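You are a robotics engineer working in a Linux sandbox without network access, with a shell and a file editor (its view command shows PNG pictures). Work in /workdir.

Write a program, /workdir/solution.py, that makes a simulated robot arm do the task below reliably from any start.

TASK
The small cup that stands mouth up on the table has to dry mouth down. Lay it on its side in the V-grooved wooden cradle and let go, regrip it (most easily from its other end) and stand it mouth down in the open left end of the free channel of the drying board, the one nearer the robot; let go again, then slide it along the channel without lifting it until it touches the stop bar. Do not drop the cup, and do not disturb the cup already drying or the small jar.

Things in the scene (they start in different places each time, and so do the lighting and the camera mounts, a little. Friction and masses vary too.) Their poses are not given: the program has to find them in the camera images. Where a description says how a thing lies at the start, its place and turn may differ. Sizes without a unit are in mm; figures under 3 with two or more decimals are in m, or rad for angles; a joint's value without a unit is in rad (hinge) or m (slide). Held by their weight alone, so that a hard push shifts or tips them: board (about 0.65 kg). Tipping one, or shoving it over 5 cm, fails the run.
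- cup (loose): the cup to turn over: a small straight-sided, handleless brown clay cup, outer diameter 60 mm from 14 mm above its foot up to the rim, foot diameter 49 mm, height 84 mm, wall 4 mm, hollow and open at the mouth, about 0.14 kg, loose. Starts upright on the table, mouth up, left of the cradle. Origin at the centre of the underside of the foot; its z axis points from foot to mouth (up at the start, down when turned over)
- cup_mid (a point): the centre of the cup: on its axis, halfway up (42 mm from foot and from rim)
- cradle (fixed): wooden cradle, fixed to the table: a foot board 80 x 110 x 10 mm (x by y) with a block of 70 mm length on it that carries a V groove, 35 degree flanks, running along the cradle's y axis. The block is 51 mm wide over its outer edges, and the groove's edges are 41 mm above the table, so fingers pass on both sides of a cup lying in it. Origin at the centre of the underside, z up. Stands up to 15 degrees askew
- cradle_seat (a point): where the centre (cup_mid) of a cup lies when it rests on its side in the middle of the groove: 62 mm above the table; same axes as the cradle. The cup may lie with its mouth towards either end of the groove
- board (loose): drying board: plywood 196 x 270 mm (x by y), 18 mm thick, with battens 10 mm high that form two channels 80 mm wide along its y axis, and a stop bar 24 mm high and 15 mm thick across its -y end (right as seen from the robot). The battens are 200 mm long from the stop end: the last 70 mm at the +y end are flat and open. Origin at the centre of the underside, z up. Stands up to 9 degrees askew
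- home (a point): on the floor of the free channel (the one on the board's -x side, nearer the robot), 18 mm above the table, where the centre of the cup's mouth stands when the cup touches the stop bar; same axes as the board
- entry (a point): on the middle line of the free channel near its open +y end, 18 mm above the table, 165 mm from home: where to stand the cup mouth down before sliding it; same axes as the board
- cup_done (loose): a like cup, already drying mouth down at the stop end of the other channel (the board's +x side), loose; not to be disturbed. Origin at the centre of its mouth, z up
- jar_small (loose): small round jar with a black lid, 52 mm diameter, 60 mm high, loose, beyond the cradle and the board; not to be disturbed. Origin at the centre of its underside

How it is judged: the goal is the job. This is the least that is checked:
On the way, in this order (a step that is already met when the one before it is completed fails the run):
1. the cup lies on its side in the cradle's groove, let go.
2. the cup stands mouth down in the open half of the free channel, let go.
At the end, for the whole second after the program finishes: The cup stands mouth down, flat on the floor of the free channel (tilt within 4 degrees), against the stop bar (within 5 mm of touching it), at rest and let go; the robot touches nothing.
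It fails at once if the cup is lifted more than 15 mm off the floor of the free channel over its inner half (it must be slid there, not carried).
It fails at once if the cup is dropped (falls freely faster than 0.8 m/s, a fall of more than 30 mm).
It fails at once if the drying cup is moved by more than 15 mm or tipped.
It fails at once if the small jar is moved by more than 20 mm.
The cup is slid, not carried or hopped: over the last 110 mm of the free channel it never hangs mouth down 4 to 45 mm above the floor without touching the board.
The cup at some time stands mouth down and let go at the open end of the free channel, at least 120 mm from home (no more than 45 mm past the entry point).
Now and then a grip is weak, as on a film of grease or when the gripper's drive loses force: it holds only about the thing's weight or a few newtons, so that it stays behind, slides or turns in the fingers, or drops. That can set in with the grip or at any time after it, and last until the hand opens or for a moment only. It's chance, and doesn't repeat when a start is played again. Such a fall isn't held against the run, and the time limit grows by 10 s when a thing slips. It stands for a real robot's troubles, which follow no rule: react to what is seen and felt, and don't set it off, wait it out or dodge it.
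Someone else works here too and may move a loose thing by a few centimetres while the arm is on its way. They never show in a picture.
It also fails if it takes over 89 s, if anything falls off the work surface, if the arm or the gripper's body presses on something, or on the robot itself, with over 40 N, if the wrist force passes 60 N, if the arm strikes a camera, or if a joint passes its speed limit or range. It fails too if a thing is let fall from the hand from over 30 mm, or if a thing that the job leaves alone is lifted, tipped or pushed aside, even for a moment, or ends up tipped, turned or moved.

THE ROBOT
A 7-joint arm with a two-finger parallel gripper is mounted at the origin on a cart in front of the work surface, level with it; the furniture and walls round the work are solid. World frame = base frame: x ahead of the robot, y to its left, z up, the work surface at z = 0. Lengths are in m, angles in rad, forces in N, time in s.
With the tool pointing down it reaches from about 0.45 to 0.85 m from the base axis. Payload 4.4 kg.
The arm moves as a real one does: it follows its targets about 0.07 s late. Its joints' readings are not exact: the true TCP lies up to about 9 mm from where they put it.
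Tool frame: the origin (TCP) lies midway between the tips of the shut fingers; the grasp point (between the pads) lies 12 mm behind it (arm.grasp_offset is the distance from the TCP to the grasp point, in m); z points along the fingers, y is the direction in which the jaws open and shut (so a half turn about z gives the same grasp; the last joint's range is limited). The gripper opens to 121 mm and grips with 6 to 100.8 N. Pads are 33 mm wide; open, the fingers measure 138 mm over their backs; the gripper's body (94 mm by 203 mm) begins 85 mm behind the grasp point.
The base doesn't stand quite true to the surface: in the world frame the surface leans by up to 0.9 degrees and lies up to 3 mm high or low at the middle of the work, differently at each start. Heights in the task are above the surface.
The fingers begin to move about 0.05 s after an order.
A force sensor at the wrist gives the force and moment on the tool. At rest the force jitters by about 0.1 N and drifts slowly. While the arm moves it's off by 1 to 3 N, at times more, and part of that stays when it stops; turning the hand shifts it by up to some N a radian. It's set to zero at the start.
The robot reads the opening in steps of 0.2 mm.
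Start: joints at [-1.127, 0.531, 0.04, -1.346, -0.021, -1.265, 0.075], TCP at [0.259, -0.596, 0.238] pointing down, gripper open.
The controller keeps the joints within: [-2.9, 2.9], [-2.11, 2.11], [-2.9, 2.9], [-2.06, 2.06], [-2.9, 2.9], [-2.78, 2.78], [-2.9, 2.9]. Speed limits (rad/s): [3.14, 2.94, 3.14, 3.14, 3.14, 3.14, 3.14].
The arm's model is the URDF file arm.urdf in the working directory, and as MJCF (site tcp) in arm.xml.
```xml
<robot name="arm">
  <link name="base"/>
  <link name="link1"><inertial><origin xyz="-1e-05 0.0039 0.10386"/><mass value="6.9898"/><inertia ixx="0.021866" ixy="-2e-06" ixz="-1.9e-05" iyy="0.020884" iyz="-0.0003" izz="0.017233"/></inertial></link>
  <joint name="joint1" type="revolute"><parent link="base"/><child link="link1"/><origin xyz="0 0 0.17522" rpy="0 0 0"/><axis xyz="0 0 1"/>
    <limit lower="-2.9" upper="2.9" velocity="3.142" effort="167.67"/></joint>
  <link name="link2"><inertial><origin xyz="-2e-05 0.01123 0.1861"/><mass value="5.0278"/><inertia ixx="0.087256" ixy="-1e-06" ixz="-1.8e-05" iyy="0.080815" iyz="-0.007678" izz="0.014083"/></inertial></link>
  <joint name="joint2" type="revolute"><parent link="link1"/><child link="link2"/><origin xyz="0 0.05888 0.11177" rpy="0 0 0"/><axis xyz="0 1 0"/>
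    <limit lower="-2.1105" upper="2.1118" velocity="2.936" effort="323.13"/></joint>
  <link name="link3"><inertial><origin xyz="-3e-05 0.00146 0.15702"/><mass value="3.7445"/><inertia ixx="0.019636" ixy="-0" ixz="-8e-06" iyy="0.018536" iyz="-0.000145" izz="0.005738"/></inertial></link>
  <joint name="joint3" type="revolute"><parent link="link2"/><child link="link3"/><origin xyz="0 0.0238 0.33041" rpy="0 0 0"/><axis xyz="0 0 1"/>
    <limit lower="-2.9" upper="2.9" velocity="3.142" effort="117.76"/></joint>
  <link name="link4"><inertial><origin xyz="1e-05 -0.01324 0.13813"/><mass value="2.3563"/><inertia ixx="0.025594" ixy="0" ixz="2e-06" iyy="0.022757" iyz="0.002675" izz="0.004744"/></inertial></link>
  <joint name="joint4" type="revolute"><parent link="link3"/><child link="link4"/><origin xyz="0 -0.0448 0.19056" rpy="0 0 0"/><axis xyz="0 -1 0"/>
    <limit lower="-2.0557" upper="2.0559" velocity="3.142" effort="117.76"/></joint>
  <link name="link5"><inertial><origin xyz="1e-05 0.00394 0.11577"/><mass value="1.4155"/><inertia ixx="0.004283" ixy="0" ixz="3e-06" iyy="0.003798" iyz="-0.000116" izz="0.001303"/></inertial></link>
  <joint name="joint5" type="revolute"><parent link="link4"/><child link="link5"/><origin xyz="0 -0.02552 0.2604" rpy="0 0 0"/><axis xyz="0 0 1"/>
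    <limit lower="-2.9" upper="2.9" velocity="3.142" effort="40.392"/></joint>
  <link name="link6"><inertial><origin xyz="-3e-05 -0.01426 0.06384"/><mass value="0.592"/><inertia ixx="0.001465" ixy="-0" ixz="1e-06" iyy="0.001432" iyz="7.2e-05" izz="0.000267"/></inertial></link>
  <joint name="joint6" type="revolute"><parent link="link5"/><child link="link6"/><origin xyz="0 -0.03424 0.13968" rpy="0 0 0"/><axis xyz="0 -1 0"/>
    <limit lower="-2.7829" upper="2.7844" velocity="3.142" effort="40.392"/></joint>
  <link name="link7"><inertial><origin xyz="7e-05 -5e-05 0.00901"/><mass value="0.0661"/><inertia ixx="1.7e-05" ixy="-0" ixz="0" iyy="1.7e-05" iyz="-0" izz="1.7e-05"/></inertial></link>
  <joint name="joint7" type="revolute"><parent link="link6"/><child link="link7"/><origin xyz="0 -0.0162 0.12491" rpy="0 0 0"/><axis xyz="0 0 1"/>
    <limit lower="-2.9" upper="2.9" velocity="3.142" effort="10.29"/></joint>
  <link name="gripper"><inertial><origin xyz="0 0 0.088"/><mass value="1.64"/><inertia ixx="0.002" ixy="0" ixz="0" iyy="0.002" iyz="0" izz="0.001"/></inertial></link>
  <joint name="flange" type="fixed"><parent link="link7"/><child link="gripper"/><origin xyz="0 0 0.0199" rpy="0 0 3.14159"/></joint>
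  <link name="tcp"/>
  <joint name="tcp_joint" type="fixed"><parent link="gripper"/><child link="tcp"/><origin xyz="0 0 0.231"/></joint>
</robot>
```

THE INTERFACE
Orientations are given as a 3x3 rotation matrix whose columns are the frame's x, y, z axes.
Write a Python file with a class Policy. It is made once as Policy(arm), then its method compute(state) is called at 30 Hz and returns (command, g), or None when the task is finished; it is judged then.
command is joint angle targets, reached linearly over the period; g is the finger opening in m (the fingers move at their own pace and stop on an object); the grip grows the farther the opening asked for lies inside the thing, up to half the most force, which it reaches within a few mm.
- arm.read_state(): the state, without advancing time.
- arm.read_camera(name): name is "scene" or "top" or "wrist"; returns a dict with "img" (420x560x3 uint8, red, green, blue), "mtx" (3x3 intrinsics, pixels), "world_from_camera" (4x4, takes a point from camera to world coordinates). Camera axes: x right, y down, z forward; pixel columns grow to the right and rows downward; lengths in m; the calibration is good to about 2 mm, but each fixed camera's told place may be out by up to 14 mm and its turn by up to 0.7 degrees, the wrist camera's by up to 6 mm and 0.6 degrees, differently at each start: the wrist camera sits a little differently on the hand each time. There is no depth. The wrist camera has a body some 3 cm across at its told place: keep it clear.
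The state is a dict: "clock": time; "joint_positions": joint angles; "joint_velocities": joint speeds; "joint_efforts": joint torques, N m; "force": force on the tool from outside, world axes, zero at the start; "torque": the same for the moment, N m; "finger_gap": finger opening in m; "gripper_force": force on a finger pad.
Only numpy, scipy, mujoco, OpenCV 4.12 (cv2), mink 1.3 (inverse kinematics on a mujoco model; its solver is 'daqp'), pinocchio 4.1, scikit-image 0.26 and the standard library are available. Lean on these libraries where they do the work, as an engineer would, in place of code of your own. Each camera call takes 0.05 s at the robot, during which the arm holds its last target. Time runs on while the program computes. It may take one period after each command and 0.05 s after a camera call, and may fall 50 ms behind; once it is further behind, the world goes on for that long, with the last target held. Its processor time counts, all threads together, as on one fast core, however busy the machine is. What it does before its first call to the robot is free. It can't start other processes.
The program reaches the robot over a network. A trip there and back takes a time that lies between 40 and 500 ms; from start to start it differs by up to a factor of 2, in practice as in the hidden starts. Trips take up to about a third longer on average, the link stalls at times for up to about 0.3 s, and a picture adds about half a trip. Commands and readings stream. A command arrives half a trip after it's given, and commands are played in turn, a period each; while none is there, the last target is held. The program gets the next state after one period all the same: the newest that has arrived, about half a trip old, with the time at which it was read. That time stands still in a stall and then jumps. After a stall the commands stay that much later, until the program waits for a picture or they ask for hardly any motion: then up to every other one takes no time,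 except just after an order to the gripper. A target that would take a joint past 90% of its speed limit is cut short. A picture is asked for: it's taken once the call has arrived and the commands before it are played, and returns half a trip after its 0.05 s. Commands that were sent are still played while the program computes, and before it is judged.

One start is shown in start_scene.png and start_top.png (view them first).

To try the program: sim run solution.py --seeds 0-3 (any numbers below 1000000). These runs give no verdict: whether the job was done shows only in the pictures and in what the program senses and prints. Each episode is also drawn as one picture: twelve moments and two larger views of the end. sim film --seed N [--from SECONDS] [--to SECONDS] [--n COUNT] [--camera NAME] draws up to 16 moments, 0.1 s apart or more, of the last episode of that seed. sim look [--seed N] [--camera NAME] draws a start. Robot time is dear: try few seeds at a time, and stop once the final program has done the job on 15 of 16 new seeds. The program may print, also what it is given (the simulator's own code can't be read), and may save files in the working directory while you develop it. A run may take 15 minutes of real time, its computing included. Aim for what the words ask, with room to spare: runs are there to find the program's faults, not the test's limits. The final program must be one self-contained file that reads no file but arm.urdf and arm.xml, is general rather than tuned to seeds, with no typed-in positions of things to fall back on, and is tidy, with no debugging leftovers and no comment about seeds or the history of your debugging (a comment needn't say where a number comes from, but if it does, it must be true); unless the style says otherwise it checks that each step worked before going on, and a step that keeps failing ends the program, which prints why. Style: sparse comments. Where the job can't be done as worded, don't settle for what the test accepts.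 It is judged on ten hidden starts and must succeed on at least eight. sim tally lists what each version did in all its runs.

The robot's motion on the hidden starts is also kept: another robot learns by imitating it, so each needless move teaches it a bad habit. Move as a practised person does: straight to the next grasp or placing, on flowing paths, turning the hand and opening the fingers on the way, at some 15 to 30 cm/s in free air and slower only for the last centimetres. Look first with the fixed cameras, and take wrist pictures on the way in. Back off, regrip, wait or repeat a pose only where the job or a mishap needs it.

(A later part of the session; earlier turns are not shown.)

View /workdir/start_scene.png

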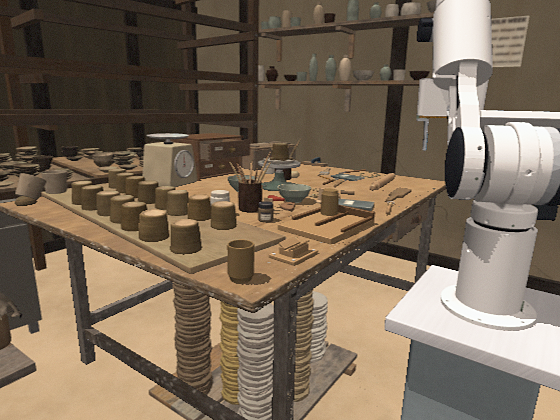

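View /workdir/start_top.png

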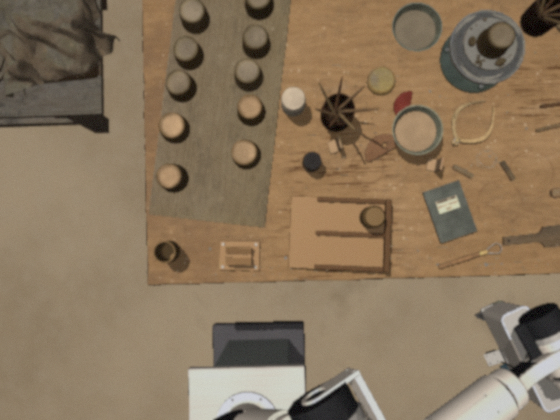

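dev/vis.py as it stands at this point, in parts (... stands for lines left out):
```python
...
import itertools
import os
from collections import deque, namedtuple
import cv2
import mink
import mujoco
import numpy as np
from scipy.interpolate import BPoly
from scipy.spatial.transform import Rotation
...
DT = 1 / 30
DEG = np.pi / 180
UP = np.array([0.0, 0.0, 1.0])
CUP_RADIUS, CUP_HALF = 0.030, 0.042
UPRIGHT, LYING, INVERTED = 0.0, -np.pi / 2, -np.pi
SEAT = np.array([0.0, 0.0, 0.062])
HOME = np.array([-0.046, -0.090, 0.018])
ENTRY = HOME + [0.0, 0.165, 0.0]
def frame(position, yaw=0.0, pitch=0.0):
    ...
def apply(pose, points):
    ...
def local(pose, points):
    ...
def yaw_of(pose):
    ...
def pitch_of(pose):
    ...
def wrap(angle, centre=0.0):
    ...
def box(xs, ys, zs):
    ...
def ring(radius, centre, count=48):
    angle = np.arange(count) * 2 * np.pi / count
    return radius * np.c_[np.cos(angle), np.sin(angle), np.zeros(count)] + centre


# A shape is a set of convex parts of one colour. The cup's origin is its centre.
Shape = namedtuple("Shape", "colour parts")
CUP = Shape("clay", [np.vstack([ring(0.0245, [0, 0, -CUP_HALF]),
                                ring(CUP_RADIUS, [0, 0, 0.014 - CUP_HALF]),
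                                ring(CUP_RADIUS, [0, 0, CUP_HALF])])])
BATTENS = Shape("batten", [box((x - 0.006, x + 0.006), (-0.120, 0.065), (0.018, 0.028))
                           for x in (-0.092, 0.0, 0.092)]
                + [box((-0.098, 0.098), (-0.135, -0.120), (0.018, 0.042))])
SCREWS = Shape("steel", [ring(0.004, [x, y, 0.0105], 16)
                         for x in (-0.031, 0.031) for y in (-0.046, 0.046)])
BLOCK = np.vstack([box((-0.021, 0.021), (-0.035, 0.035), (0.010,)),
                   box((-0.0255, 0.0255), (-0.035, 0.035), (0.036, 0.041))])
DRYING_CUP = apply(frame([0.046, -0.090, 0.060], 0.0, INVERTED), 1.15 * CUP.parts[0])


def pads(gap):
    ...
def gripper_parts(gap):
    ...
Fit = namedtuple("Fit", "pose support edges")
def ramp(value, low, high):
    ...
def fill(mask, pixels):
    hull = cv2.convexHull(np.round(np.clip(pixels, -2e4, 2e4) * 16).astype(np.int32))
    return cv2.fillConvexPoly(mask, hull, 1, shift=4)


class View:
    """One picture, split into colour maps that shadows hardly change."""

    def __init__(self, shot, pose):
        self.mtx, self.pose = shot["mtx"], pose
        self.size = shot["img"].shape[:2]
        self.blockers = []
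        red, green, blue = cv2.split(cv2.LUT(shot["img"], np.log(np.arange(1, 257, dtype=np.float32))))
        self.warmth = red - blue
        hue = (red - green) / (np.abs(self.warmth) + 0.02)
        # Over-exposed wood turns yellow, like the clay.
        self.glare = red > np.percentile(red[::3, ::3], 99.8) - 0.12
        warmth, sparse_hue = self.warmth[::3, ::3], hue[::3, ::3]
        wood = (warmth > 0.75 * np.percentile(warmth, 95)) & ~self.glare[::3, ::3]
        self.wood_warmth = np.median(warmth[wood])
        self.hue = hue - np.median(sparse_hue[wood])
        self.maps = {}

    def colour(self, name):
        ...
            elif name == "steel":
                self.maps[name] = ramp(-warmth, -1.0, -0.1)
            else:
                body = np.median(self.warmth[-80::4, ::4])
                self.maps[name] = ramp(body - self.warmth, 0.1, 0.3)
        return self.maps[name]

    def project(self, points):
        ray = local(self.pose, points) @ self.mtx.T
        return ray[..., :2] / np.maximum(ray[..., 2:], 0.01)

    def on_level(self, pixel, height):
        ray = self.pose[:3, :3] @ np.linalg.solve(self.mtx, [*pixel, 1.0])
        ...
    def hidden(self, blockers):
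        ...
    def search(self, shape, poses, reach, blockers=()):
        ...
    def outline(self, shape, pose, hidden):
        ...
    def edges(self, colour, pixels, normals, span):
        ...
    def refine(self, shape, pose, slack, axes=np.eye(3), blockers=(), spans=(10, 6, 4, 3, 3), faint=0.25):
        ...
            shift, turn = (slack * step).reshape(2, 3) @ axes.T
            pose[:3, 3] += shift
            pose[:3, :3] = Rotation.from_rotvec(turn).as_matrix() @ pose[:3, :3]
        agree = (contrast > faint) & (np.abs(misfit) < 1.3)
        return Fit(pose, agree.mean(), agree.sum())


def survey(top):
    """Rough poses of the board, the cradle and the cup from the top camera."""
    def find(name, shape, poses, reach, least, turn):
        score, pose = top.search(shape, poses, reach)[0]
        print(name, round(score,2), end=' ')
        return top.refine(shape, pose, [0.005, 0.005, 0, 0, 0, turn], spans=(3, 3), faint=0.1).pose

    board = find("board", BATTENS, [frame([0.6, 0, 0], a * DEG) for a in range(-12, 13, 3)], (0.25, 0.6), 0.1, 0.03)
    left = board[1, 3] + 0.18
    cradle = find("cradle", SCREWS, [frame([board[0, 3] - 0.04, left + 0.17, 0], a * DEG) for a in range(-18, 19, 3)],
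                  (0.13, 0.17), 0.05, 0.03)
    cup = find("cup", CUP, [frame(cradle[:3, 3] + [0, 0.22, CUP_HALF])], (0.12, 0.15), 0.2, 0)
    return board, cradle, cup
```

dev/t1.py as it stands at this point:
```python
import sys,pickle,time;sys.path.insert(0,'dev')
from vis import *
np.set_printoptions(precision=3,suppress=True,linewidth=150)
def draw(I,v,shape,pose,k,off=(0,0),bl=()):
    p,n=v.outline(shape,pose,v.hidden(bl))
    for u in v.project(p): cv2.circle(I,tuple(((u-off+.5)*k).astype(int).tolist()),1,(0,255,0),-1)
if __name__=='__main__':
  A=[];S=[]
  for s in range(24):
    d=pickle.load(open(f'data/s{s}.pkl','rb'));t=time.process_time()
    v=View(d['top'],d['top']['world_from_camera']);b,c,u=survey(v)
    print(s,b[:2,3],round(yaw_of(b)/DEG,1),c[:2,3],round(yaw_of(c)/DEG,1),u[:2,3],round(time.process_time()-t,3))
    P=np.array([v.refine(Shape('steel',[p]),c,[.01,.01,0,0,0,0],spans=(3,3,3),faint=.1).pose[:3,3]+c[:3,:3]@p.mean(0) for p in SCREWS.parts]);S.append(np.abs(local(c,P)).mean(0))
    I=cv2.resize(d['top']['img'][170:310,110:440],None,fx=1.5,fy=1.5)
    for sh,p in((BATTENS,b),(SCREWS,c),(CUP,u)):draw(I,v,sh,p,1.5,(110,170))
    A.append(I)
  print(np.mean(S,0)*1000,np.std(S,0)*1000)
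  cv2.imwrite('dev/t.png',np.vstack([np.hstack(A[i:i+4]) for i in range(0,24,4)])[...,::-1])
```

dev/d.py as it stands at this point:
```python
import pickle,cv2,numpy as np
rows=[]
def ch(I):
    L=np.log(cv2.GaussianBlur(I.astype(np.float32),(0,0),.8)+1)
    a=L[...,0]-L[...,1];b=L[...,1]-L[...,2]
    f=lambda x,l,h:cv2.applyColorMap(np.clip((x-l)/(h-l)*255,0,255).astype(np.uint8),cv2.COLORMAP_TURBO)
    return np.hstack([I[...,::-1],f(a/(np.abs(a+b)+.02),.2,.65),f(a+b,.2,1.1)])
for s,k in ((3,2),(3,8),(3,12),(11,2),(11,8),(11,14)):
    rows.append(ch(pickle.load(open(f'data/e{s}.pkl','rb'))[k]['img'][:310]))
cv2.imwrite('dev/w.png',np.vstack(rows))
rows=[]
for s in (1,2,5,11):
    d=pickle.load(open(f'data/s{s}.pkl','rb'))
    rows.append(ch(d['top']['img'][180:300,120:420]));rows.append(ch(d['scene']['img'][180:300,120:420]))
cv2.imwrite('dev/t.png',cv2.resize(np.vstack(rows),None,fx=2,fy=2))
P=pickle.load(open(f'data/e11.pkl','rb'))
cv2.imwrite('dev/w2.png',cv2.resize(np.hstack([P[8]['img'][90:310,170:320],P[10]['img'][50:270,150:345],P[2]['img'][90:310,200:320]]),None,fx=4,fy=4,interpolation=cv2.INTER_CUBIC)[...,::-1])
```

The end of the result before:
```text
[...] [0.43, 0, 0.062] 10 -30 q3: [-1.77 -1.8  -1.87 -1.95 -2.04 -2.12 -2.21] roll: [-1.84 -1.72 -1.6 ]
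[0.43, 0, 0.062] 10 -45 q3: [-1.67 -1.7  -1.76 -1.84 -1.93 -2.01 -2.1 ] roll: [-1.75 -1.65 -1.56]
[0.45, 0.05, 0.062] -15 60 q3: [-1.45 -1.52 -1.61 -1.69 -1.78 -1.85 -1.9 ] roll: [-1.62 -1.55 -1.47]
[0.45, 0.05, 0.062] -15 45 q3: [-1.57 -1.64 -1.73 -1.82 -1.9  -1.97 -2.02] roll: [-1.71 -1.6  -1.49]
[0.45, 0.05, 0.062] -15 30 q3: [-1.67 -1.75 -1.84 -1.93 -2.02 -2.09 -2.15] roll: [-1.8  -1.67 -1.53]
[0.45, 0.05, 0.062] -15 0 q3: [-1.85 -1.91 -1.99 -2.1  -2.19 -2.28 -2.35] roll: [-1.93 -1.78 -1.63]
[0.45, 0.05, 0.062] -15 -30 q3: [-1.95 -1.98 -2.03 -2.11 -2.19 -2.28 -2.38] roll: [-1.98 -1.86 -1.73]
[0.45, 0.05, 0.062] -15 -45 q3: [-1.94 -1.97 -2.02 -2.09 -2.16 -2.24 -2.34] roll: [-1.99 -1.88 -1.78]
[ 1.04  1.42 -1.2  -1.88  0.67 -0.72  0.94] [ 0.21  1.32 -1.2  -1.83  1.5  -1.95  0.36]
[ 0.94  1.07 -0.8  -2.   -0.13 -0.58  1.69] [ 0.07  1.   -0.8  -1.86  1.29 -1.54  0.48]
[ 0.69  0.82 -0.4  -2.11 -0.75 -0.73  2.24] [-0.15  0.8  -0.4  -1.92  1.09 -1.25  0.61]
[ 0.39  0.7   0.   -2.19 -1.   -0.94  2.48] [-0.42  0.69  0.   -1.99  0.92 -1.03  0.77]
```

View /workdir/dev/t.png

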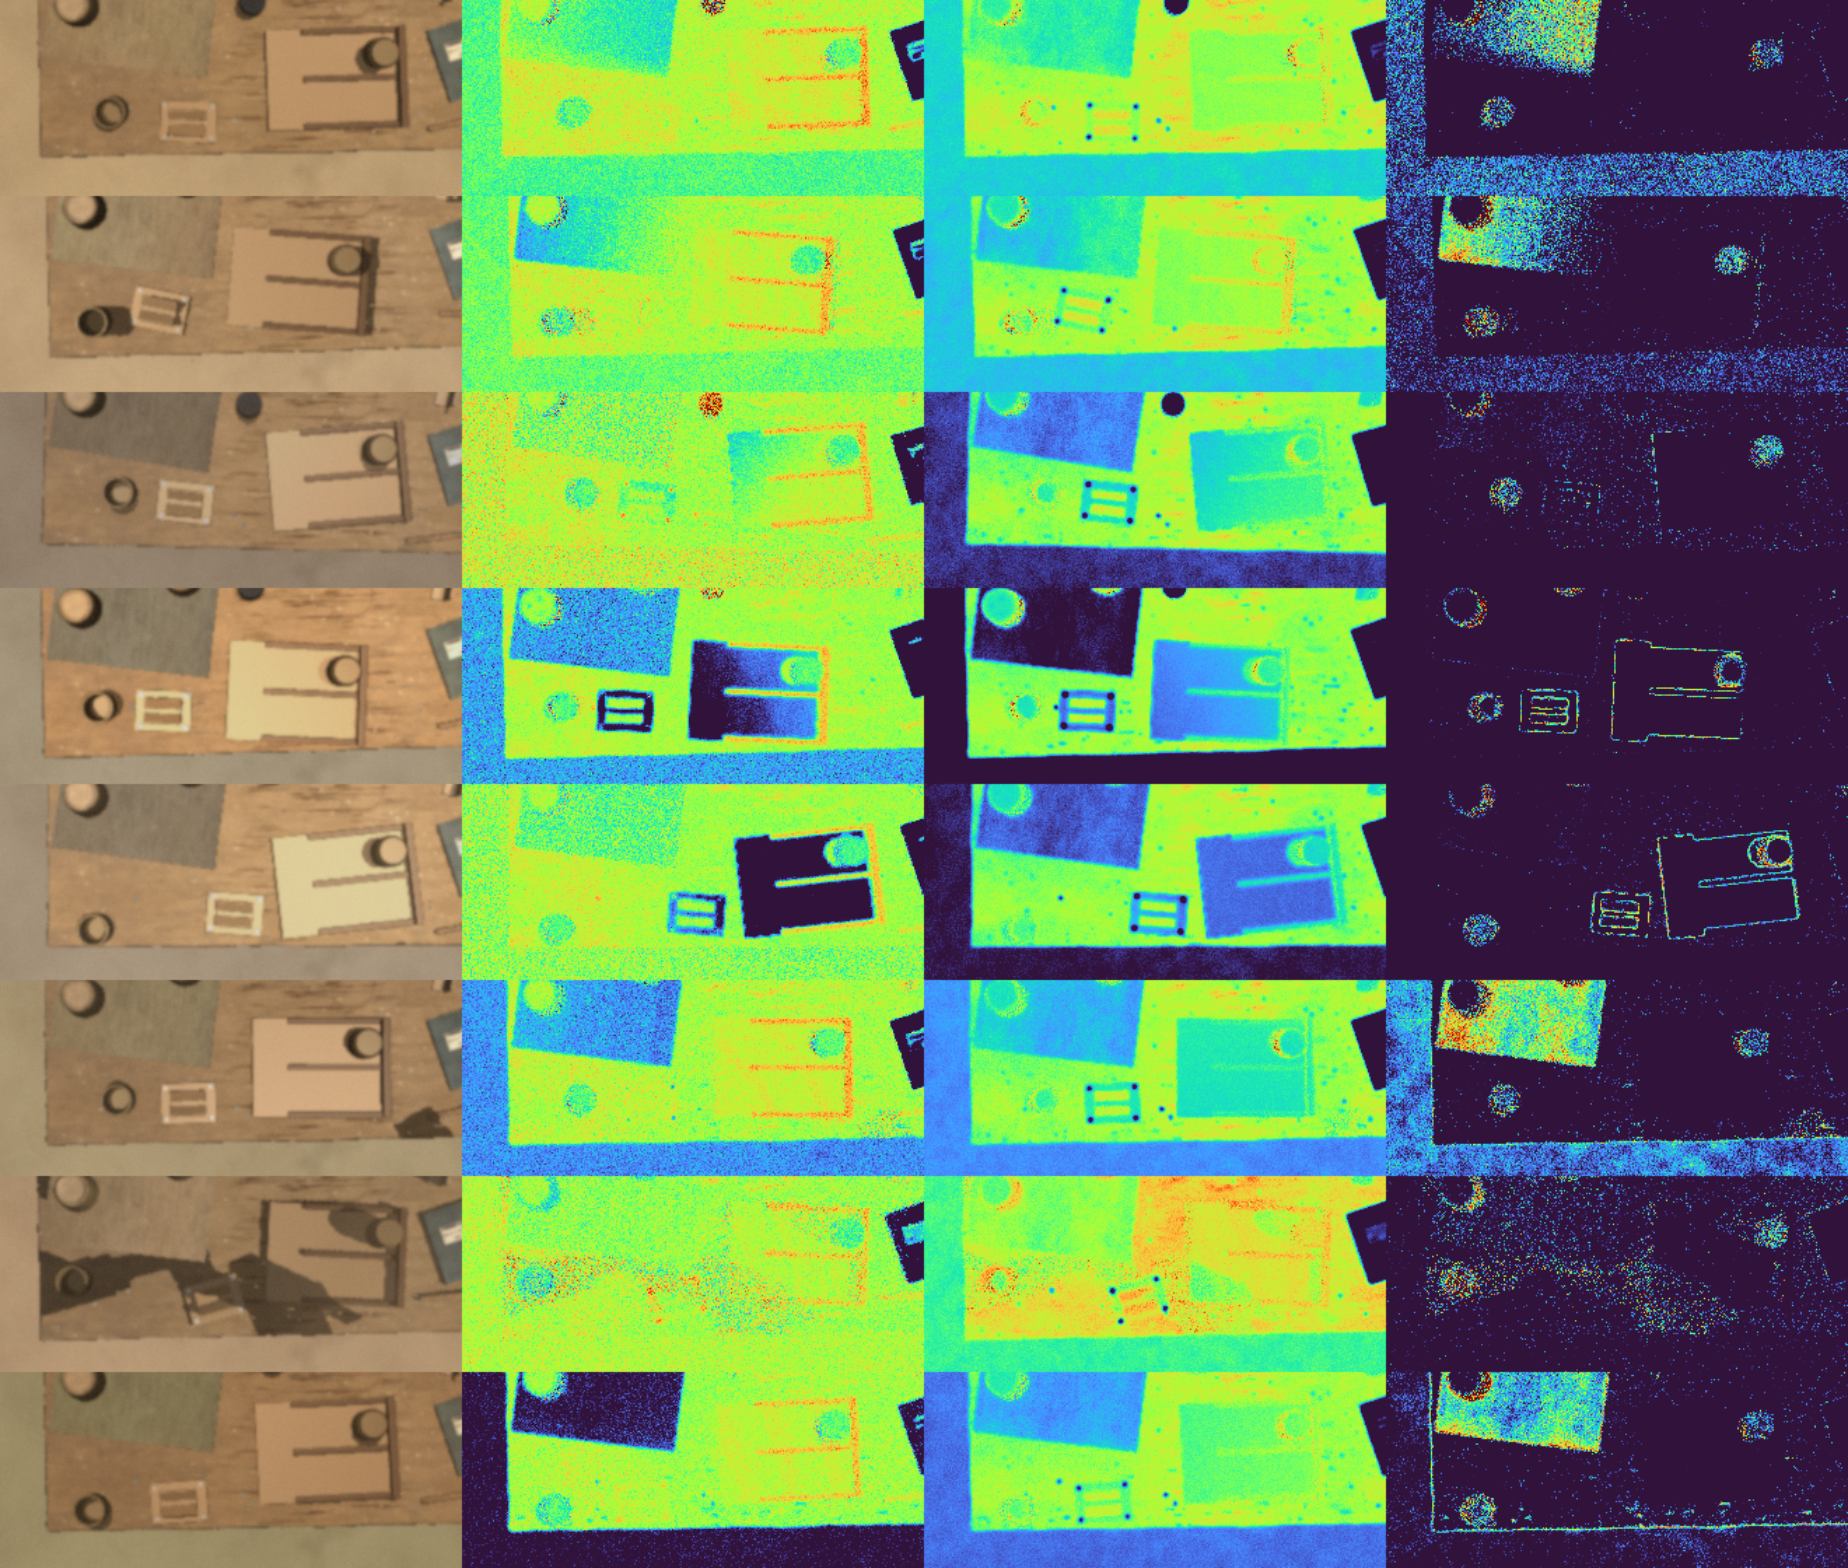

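```bash
cd /workdir; python - <<'E'
s=open('dev/vis.py').read()
a=s.index('    def __init__(self, shot, pose):');b=s.index('    def project(')
s=s[:a]+'''    def __init__(self, shot, pose, bench, blockers=()):
        """bench: corners of a mostly wooden patch, the colour reference. blockers: convex bodies in the way."""
        self.mtx, self.pose, self.blockers = shot["mtx"], pose, blockers
        self.size = shot["img"].shape[:2]
        red, green, blue = cv2.split(cv2.LUT(shot["img"], np.log(np.arange(1, 257, dtype=np.float32))))
        warmth, hue = red - blue, 0.55 * red - green + 0.45 * blue
        # Over-exposed wood turns yellow, like the clay.
        self.glare = red > np.percentile(red[::3, ::3], 99.8) - 0.1
        wood = fill(np.zeros(self.size, np.uint8), self.project(bench)) > self.hidden(())
        if wood.sum() < 500:
            wood[:] = True
        if (wood & ~self.glare).sum() > 500:
            wood &= ~self.glare
        wood &= warmth >= np.percentile(warmth[wood][::5], 25)
        self.warmth = warmth - np.percentile(warmth[wood][::5], 35)
        self.hue = hue - np.median(hue[wood][::5])
        self.maps = {}

    def colour(self, name):
        if name not in self.maps:
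            if name == "clay":
                self.maps[name] = ramp(-self.hue, 0.005, 0.05) * ramp(self.warmth, -0.16, -0.04) * ~self.glare
            elif name == "batten":
                self.maps[name] = ramp(self.hue, 0.0, 0.04) * ramp(self.warmth, -0.3, -0.15)
            elif name == "steel":
                self.maps[name] = ramp(-self.warmth, 0.0, 0.55)
            else:
                body = np.median(self.warmth[-80::4, ::4])
                self.maps[name] = ramp(body - self.warmth, 0.1, 0.3)
        return self.maps[name]

'''+s[b:]
s=s.replace("(-0.046, 0.046)])","(-0.045, 0.045)])")
a=s.index('def survey(')
s=s[:a]+'''def bench_patch(cradle):
    return cradle[:3, 3] + box((-0.06, 0.08), (-0.40, 0.18), (0,))


def survey(shot):
    """Rough poses of the board, the cradle and the cup from the top camera."""
    def find(name, shape, poses, reach, turn):
        score, pose = top.search(shape, poses, reach)[0]
        print(name, round(score,2), end=' ')
        return top.refine(shape, pose, [0.005, 0.005, 0, 0, 0, turn], spans=(3, 3), faint=0.1).pose

    top = View(shot, shot["world_from_camera"], box((0.45, 0.85), (-0.4, 0.4), (0,)))
    board = find("board", BATTENS, [frame([0.6, 0, 0], a * DEG) for a in range(-12, 13, 3)], (0.25, 0.6), 0.03)
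    beside = board[:3, 3] + [-0.05, 0.33, 0]
    cradle = find("cradle", SCREWS, [frame(beside, a * DEG) for a in range(-18, 19, 3)], (0.13, 0.16), 0.03)
    top = View(shot, shot["world_from_camera"], bench_patch(cradle))
    cup = find("cup", CUP, [frame(cradle[:3, 3] + [0, 0.23, CUP_HALF])], (0.09, 0.15), 0)
    print('2nd',round(top.search(CUP, [frame(cradle[:3, 3] + [0, 0.23, CUP_HALF])], (0.09, 0.15),[apply(cup,CUP.parts[0]*[2.2,2.2,1])])[0][0],2),end=' ')
    return board, cradle, cup
'''
open('dev/vis.py','w').write(s)
s=open('dev/t1.py').read()
s=s.replace("v=View(d['top'],d['top']['world_from_camera']);b,c,u=survey(v)","b,c,u=survey(d['top']);v=View(d['top'],d['top']['world_from_camera'],bench_patch(c))")
open('dev/t1.py','w').write(s)
E
python dev/t1.py
cat > dev/t3.py <<'E'
from t1 import *
m=mujoco.MjModel.from_xml_path('arm.xml');D=mujoco.MjData(m)
def fk(q):
    D.qpos[:]=q;mujoco.mj_kinematics(m,D);T=np.eye(4);T[:3,:3]=D.site_xmat[0].reshape(3,3);T[:3,3]=D.site_xpos[0];return T
inv=np.linalg.inv
d=pickle.load(open(f'data/s0.pkl','rb'));X=inv(fk(d['st']['joint_positions']))@d['wrist']['world_from_camera']
def cal(sh,gap=.121):
    v=View(sh,X,box((-1,1),(-1,1),(.3,)));return v.refine(pads(gap),np.eye(4),[.003]*3+[.004]*3)
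def pr(f): return f'{f.pose[:3,3]*1000} {Rotation.from_matrix(f.pose[:3,:3]).as_rotvec()/DEG} {f.support:.2f} {f.edges}'
np.set_printoptions(precision=1)
for s in range(24): print(s,pr(cal(pickle.load(open(f'data/s{s}.pkl','rb'))['wrist'])))
A=[]
for s in (3,11):
    d=pickle.load(open(f'data/s{s}.pkl','rb'));b,c,u=survey(d['top']);print()
    C=cal(d['wrist']).pose
    for k,sh in enumerate(pickle.load(open(f'data/e{s}.pkl','rb'))):
        t=time.process_time()
        tool=sh['world_from_camera']@inv(X);gap=sh['st']['finger_gap']
        v=View(sh,tool@inv(C)@X,bench_patch(c),[apply(tool,p) for p in gripper_parts(gap)])
        I=cv2.resize(sh['img'][:310],None,fx=1.7,fy=1.7)
        if k%2==0: print('   pads',pr(cal(sh,gap)))
        for n,S,p,ks in(('board',BATTENS,b,(0,1,2,6,7)),('cradle',SCREWS,c,(1,3,4,5)),('cup',CUP,u,(1,4,5))):
            if k//2 not in ks: continue
            bl=lambda p:[apply(p,DRYING_CUP)] if n=='board' else [apply(p,BLOCK)] if n=='cradle' else []
            sc,p=v.search(S,[p],(.04,.04))[0]
            f=v.refine(S,p,[.01,.01,.005,.008,.008,.03],blockers=bl(p));print(s,k,n,round(sc,2),pr(f),round(time.process_time()-t,3));draw(I,v,S,f.pose,1.7,bl=bl(f.pose))
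        if k in(0,2,8,12):A.append(I)
cv2.imwrite('dev/w.png',np.hstack([np.vstack(A[:4]),np.vstack(A[4:])])[...,::-1])
E
python dev/t3.py
```

View /workdir/dev/w.png

```text
board 0.38 cradle 0.35 cup 0.26 2nd 0.13 0 [ 0.509 -0.238] -9.1 [0.453 0.041] 6.2 [0.449 0.162] 0.054
board 0.4 cradle 0.32 cup 0.31 2nd 0.12 1 [ 0.515 -0.295] 0.8 [ 0.435 -0.006] -2.8 [0.458 0.138] 0.042
board 0.33 cradle 0.29 cup 0.29 2nd 0.12 2 [ 0.531 -0.231] -6.2 [0.481 0.052] -14.0 [0.463 0.171] 0.041
board 0.37 cradle 0.28 cup 0.18 2nd 0.12 3 [ 0.563 -0.303] 0.2 [ 0.462 -0.015] -9.5 [0.478 0.199] 0.043
board 0.4 cradle 0.36 cup 0.28 2nd 0.13 4 [ 0.535 -0.25 ] -0.9 [0.451 0.009] -9.9 [0.486 0.17 ] 0.042
board 0.41 cradle 0.37 cup 0.25 2nd 0.13 5 [ 0.491 -0.263] -5.4 [ 0.432 -0.03 ] -14.1 [0.473 0.126] 0.041
board 0.32 cradle 0.35 cup 0.17 2nd 0.12 6 [ 0.53  -0.328] 6.0 [ 0.469 -0.025] -5.2 [0.486 0.099] 0.041
board 0.36 cradle 0.29 cup 0.26 2nd 0.12 7 [ 0.554 -0.295] -3.4 [0.457 0.006] 9.6 [0.481 0.201] 0.042
board 0.43 cradle 0.44 cup 0.19 2nd 0.12 8 [ 0.496 -0.242] -4.6 [0.468 0.023] -3.7 [0.481 0.142] 0.043
board 0.4 cradle 0.32 cup 0.27 2nd 0.13 9 [ 0.505 -0.292] -7.8 [0.476 0.015] 12.0 [0.475 0.174] 0.041
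board 0.4 cradle 0.34 cup 0.2 2nd 0.12 10 [ 0.515 -0.302] -3.2 [ 0.452 -0.083] 9.7 [0.46 0.06] 0.041
board 0.35 cradle 0.36 cup 0.31 2nd 0.12 11 [ 0.549 -0.335] 0.1 [ 0.439 -0.038] -11.2 [0.443 0.1  ] 0.041
board 0.45 cradle 0.36 cup 0.28 2nd 0.12 12 [ 0.553 -0.246] 0.3 [ 0.456 -0.015] -11.8 [0.476 0.203] 0.041
board 0.34 cradle 0.31 cup 0.19 2nd 0.13 13 [ 0.559 -0.258] 5.4 [0.448 0.022] -15.0 [0.479 0.152] 0.042
board 0.41 cradle 0.36 cup 0.3 2nd 0.12 14 [ 0.509 -0.258] -7.1 [0.445 0.012] 6.5 [0.432 0.201] 0.041
board 0.3 cradle 0.34 cup 0.15 2nd 0.12 15 [ 0.506 -0.314] 6.1 [ 0.442 -0.094] -5.1 [0.414 0.173] 0.041
board 0.37 cradle 0.28 cup 0.4 2nd 0.12 16 [ 0.487 -0.332] 3.5 [ 0.451 -0.113] 10.8 [0.44  0.188] 0.04
board 0.35 cradle 0.33 cup 0.27 2nd 0.12 17 [ 0.514 -0.274] 1.9 [0.419 0.016] 3.2 [0.412 0.177] 0.041
board 0.37 cradle 0.33 cup 0.27 2nd 0.12 18 [ 0.524 -0.312] 3.8 [ 0.477 -0.018] 2.4 [0.476 0.221] 0.043
board 0.38 cradle 0.29 cup 0.17 2nd 0.12 19 [ 0.537 -0.266] -0.8 [ 0.471 -0.004] 2.1 [0.48  0.127] 0.041
board 0.23 cradle 0.34 cup 0.27 2nd 0.12 20 [ 0.536 -0.339] -3.9 [ 0.449 -0.097] 14.7 [0.491 0.175] 0.04
board 0.36 cradle 0.31 cup 0.26 2nd 0.12 21 [ 0.56  -0.259] 2.9 [0.47  0.042] -11.7 [0.44  0.188] 0.041
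board 0.4 cradle 0.45 cup 0.29 2nd 0.12 22 [ 0.501 -0.255] -8.0 [0.459 0.051] 9.3 [0.436 0.213] 0.041
board 0.36 cradle 0.35 cup 0.29 2nd 0.12 23 [ 0.529 -0.262] -3.3 [0.457 0.038] -9.0 [0.47  0.213] 0.041
[31.216 45.23  10.5  ] [0.191 0.205 0.   ]
0 [-2.4  2.3 -1.1] [ 0.2 -0.  -0.2] 0.86 82
1 [-1.8 -3.2 -0.5] [-0.1 -0.1 -0.2] 0.85 82
2 [-3.3  2.   1.4] [-0.2 -0.   0.1] 0.86 82
3 [ 1.   0.8 -2. ] [ 0.  -0.1 -0.1] 0.82 79
4 [1.8 1.  4.9] [-0.  -0.1 -0.2] 0.76 71
5 [5.2 2.4 2.8] [-0.1 -0.   0.1] 0.77 72
6 [ 0.4  2.6 -4. ] [ 0.1 -0.1 -0.2] 0.84 81
7 [ 0.2 -0.5 -1. ] [-0.1 -0.1 -0.2] 0.82 79
8 [-0.7 -0.9 -0.7] [-0.2 -0.1  0.1] 0.84 81
9 [ 0.8  3.4 -0.9] [-0.1 -0.  -0.1] 0.84 80
10 [-2.5 -3.1  3.3] [ 0.  -0.  -0.2] 0.83 78
11 [-3.9  3.1  2.6] [-0.2 -0.   0. ] 0.84 80
12 [ 2.6  0.1 -3.4] [ 0.1 -0.1  0. ] 0.81 78
13 [ 0.9  4.2 -1.7] [-0.2 -0.   0. ] 0.84 80
14 [-1.7  2.  -0.3] [-0.  -0.  -0.1] 0.86 82
15 [ 1.  -4.8 -3.4] [ 0.1 -0.1 -0. ] 0.81 78
16 [-2.6  0.  -2.4] [-0.2 -0.   0. ] 0.85 82
17 [ 4.4  0.1 -3.3] [-0.2 -0.1  0.1] 0.80 77
18 [-2.4  1.7 -3.4] [-0.1 -0.   0.1] 0.88 85
19 [-0.1 -2.3  0.4] [-0.   0.   0.2] 0.82 78
20 [ 0.7  1.  -1.9] [ 0.  -0.1 -0.1] 0.81 78
21 [ 2.8  1.5 -0.9] [-0.2 -0.  -0.1] 0.81 77
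22 [-1.   1.9  2.5] [-0.1 -0.  -0.2] 0.84 80
23 [-0.8  1.6 -4.2] [-0.1 -0.1  0.1] 0.86 83
board 0.37 cradle 0.28 cup 0.18 2nd 0.12 
   pads [ 1.   0.8 -1.8] [ 0.1 -0.1 -0.1] 0.82 79
3 0 board 0.31 [ 571.1 -284.8    1. ] [-0.  -0.   0.5] 0.79 90 0.02
3 1 board 0.31 [ 571.2 -284.8   -0.1] [-0.  -0.1  0.6] 0.73 81 0.011
   pads [ 1.1  0.7 -1.9] [ 0.1 -0.1 -0.1] 0.82 79
3 2 board 0.17 [ 566.7 -284.1   -3.2] [0.1 0.1 0.1] 0.63 37 0.017
3 2 cradle 0.53 [466.    6.   -3.2] [  0.2  -0.1 -10.2] 1.00 22 0.024
3 2 cup 0.13 [466.7 242.4  40.6] [-0.  0. -0.] 0.89 33 0.03
3 3 board 0.18 [ 567.2 -277.8   -5.2] [ 0.1 -0.   0.1] 0.76 47 0.009
3 3 cradle 0.55 [466.1   5.   -4.7] [  0.3  -0.1 -10.3] 1.00 23 0.016
3 3 cup 0.13 [466.6 242.4  40.5] [-0. -0.  0.] 0.84 31 0.022
   pads [ 1.1  0.8 -2.1] [ 0.1 -0.1 -0.1] 0.80 77
3 4 board 0.31 [ 569.3 -282.7   -6.1] [ 0.9 -0.6  0.7] 0.73 87 0.017
3 5 board 0.3 [ 569.2 -281.9   -6. ] [ 0.8 -0.7  1.2] 0.64 77 0.011
   pads [ 1.   0.6 -1.7] [ 0.2 -0.1 -0.1] 0.83 80
3 6 cradle 0.52 [469.7   2.3   1.5] [ 0.1 -0.  -9.7] 1.00 26 0.017
3 7 cradle 0.51 [469.7   2.3   1.4] [ 0.1 -0.1 -9.6] 1.00 27 0.009
   pads [ 0.8  0.6 -1.7] [ 0.2 -0.1 -0.1] 0.82 79
3 8 cradle 0.27 [469.   -1.2   0.3] [ 0.1 -0.2 -9.2] 0.97 29 0.016
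3 8 cup 0.12 [473.2 243.4  41.6] [ 0. -0. -0.] 0.84 21 0.021
3 9 cradle 0.26 [469.   -1.    0.1] [ 0.1 -0.2 -9.2] 0.97 29 0.009
3 9 cup 0.12 [473.2 243.9  41.6] [ 0.  0. -0.] 0.81 22 0.015
   pads [ 1.   0.7 -2.1] [ 0.2 -0.   0. ] 0.81 75
3 10 cradle 0.23 [469.3  -0.2   0.8] [ 0.6 -0.7 -9.9] 0.88 36 0.016
3 10 cup 0.18 [471.  245.8  42.8] [ 0.  -0.1  0. ] 0.97 33 0.022
3 11 cradle 0.23 [469.4  -0.3   0.9] [ 0.6 -0.7 -9.9] 0.88 36 0.01
3 11 cup 0.17 [471.2 244.   42.9] [ 0.  -0.1  0. ] 0.86 30 0.016
   pads [ 1.1  0.7 -2.7] [ 0.1 -0.1  0. ] 0.81 75
3 12 board 0.15 [ 570.4 -297.3    3.2] [ 0.1 -0.7  0.5] 0.51 72 0.024
3 13 board 0.15 [ 570.5 -290.     3. ] [ 0.2 -1.1  0.5] 0.65 91 0.016
   pads [ 1.2  0.8 -3.5] [ 0.2 -0.   0. ] 0.80 74
3 14 board 0.28 [ 570.4 -285.     2.8] [ 0.3 -0.5  0.5] 0.64 89 0.018
3 15 board 0.29 [ 569.8 -284.7    2.9] [ 0.1 -0.6  0.6] 0.59 84 0.012
board 0.35 cradle 0.36 cup 0.31 2nd 0.12 
   pads [-3.9  3.1  2.6] [-0.2 -0.   0.1] 0.84 80
11 0 board 0.32 [ 574.2 -328.7    2.1] [ 0.1 -0.1  0.5] 0.78 91 0.018
11 1 board 0.32 [ 573.6 -328.5    3.2] [ 0.  -0.1  0.6] 0.81 95 0.011
   pads [-3.9  3.1  2.7] [-0.2 -0.   0. ] 0.84 80
11 2 board 0.24 [ 568.5 -324.4   -6.1] [ 0.4 -0.2  0.1] 0.79 67 0.018
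11 2 cradle 0.55 [457.9 -28.9  -3.8] [  0.1  -0.1 -11.1] 1.00 25 0.025
11 2 cup 0.27 [461.4 106.8  34.5] [ 0.  -0.1 -0. ] 0.94 60 0.031
11 3 board 0.25 [ 568.6 -325.    -6.3] [ 0.3 -0.1  0.2] 0.88 74 0.01
11 3 cradle 0.56 [457.9 -29.1  -3.6] [  0.1  -0.  -11.1] 1.00 25 0.017
11 3 cup 0.28 [461.5 106.5  34.9] [ 0.  -0.1  0. ] 0.95 61 0.023
   pads [-3.9  3.1  2.6] [-0.3 -0.   0. ] 0.83 79
11 4 board 0.29 [ 570.8 -326.5   -4.4] [ 0.6 -0.5  0.5] 0.71 83 0.018
11 5 board 0.3 [ 570.9 -326.1   -4.8] [ 0.7 -0.5  0.6] 0.75 87 0.01
   pads [-3.9  3.1  2.7] [-0.2 -0.   0. ] 0.84 80
11 6 cradle 0.58 [462.3 -32.2   0.8] [  0.   -0.  -10.7] 1.00 28 0.017
11 7 cradle 0.57 [462.4 -32.3   0.9] [  0.   -0.  -10.6] 1.00 28 0.009
   pads [-4.1  2.9  3. ] [-0.1 -0.   0. ] 0.84 80
11 8 cradle 0.39 [462.5 -35.5   0.2] [ -0.   -0.2 -10.3] 1.00 31 0.016
11 8 cup 0.25 [465.2 106.6  39.8] [ 0.  -0.1  0. ] 0.80 39 0.021
11 9 cradle 0.39 [462.6 -35.3   0.2] [ -0.1  -0.2 -10.2] 1.00 32 0.009
11 9 cup 0.24 [465.7 108.8  38.9] [ 0.  -0.1 -0.1] 0.86 42 0.015
   pads [-3.8  2.9  2.1] [-0.1 -0.  -0. ] 0.85 77
11 10 cradle 0.24 [462.8 -34.7   0.6] [  0.1  -0.3 -10.7] 0.86 31 0.017
11 10 cup 0.28 [463.5 109.4  40.4] [ 0.1 -0.2 -0.1] 0.96 55 0.022
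11 11 cradle 0.22 [462.8 -34.9   0.6] [  0.   -0.3 -10.7] 0.89 32 0.01
11 11 cup 0.28 [463.8 108.5  40.2] [ 0.1 -0.2  0.1] 0.86 50 0.016
   pads [-3.7  2.9  1.8] [-0.2 -0.  -0. ] 0.85 77
11 12 board 0.16 [ 574.  -333.3    4. ] [ 0.2 -0.9  0.6] 0.70 96 0.023
11 13 board 0.17 [ 573.9 -333.3    4. ] [ 0.2 -0.7  0.6] 0.64 88 0.015
   pads [-2.9  3.1 -0.5] [-0.2 -0.   0. ] 0.85 78
11 14 board 0.27 [ 573.6 -328.8    3.2] [-0.1 -0.1  0.5] 0.62 85 0.019
11 15 board 0.27 [ 573.7 -328.8    3.2] [-0.1 -0.2  0.3] 0.62 85 0.013
```

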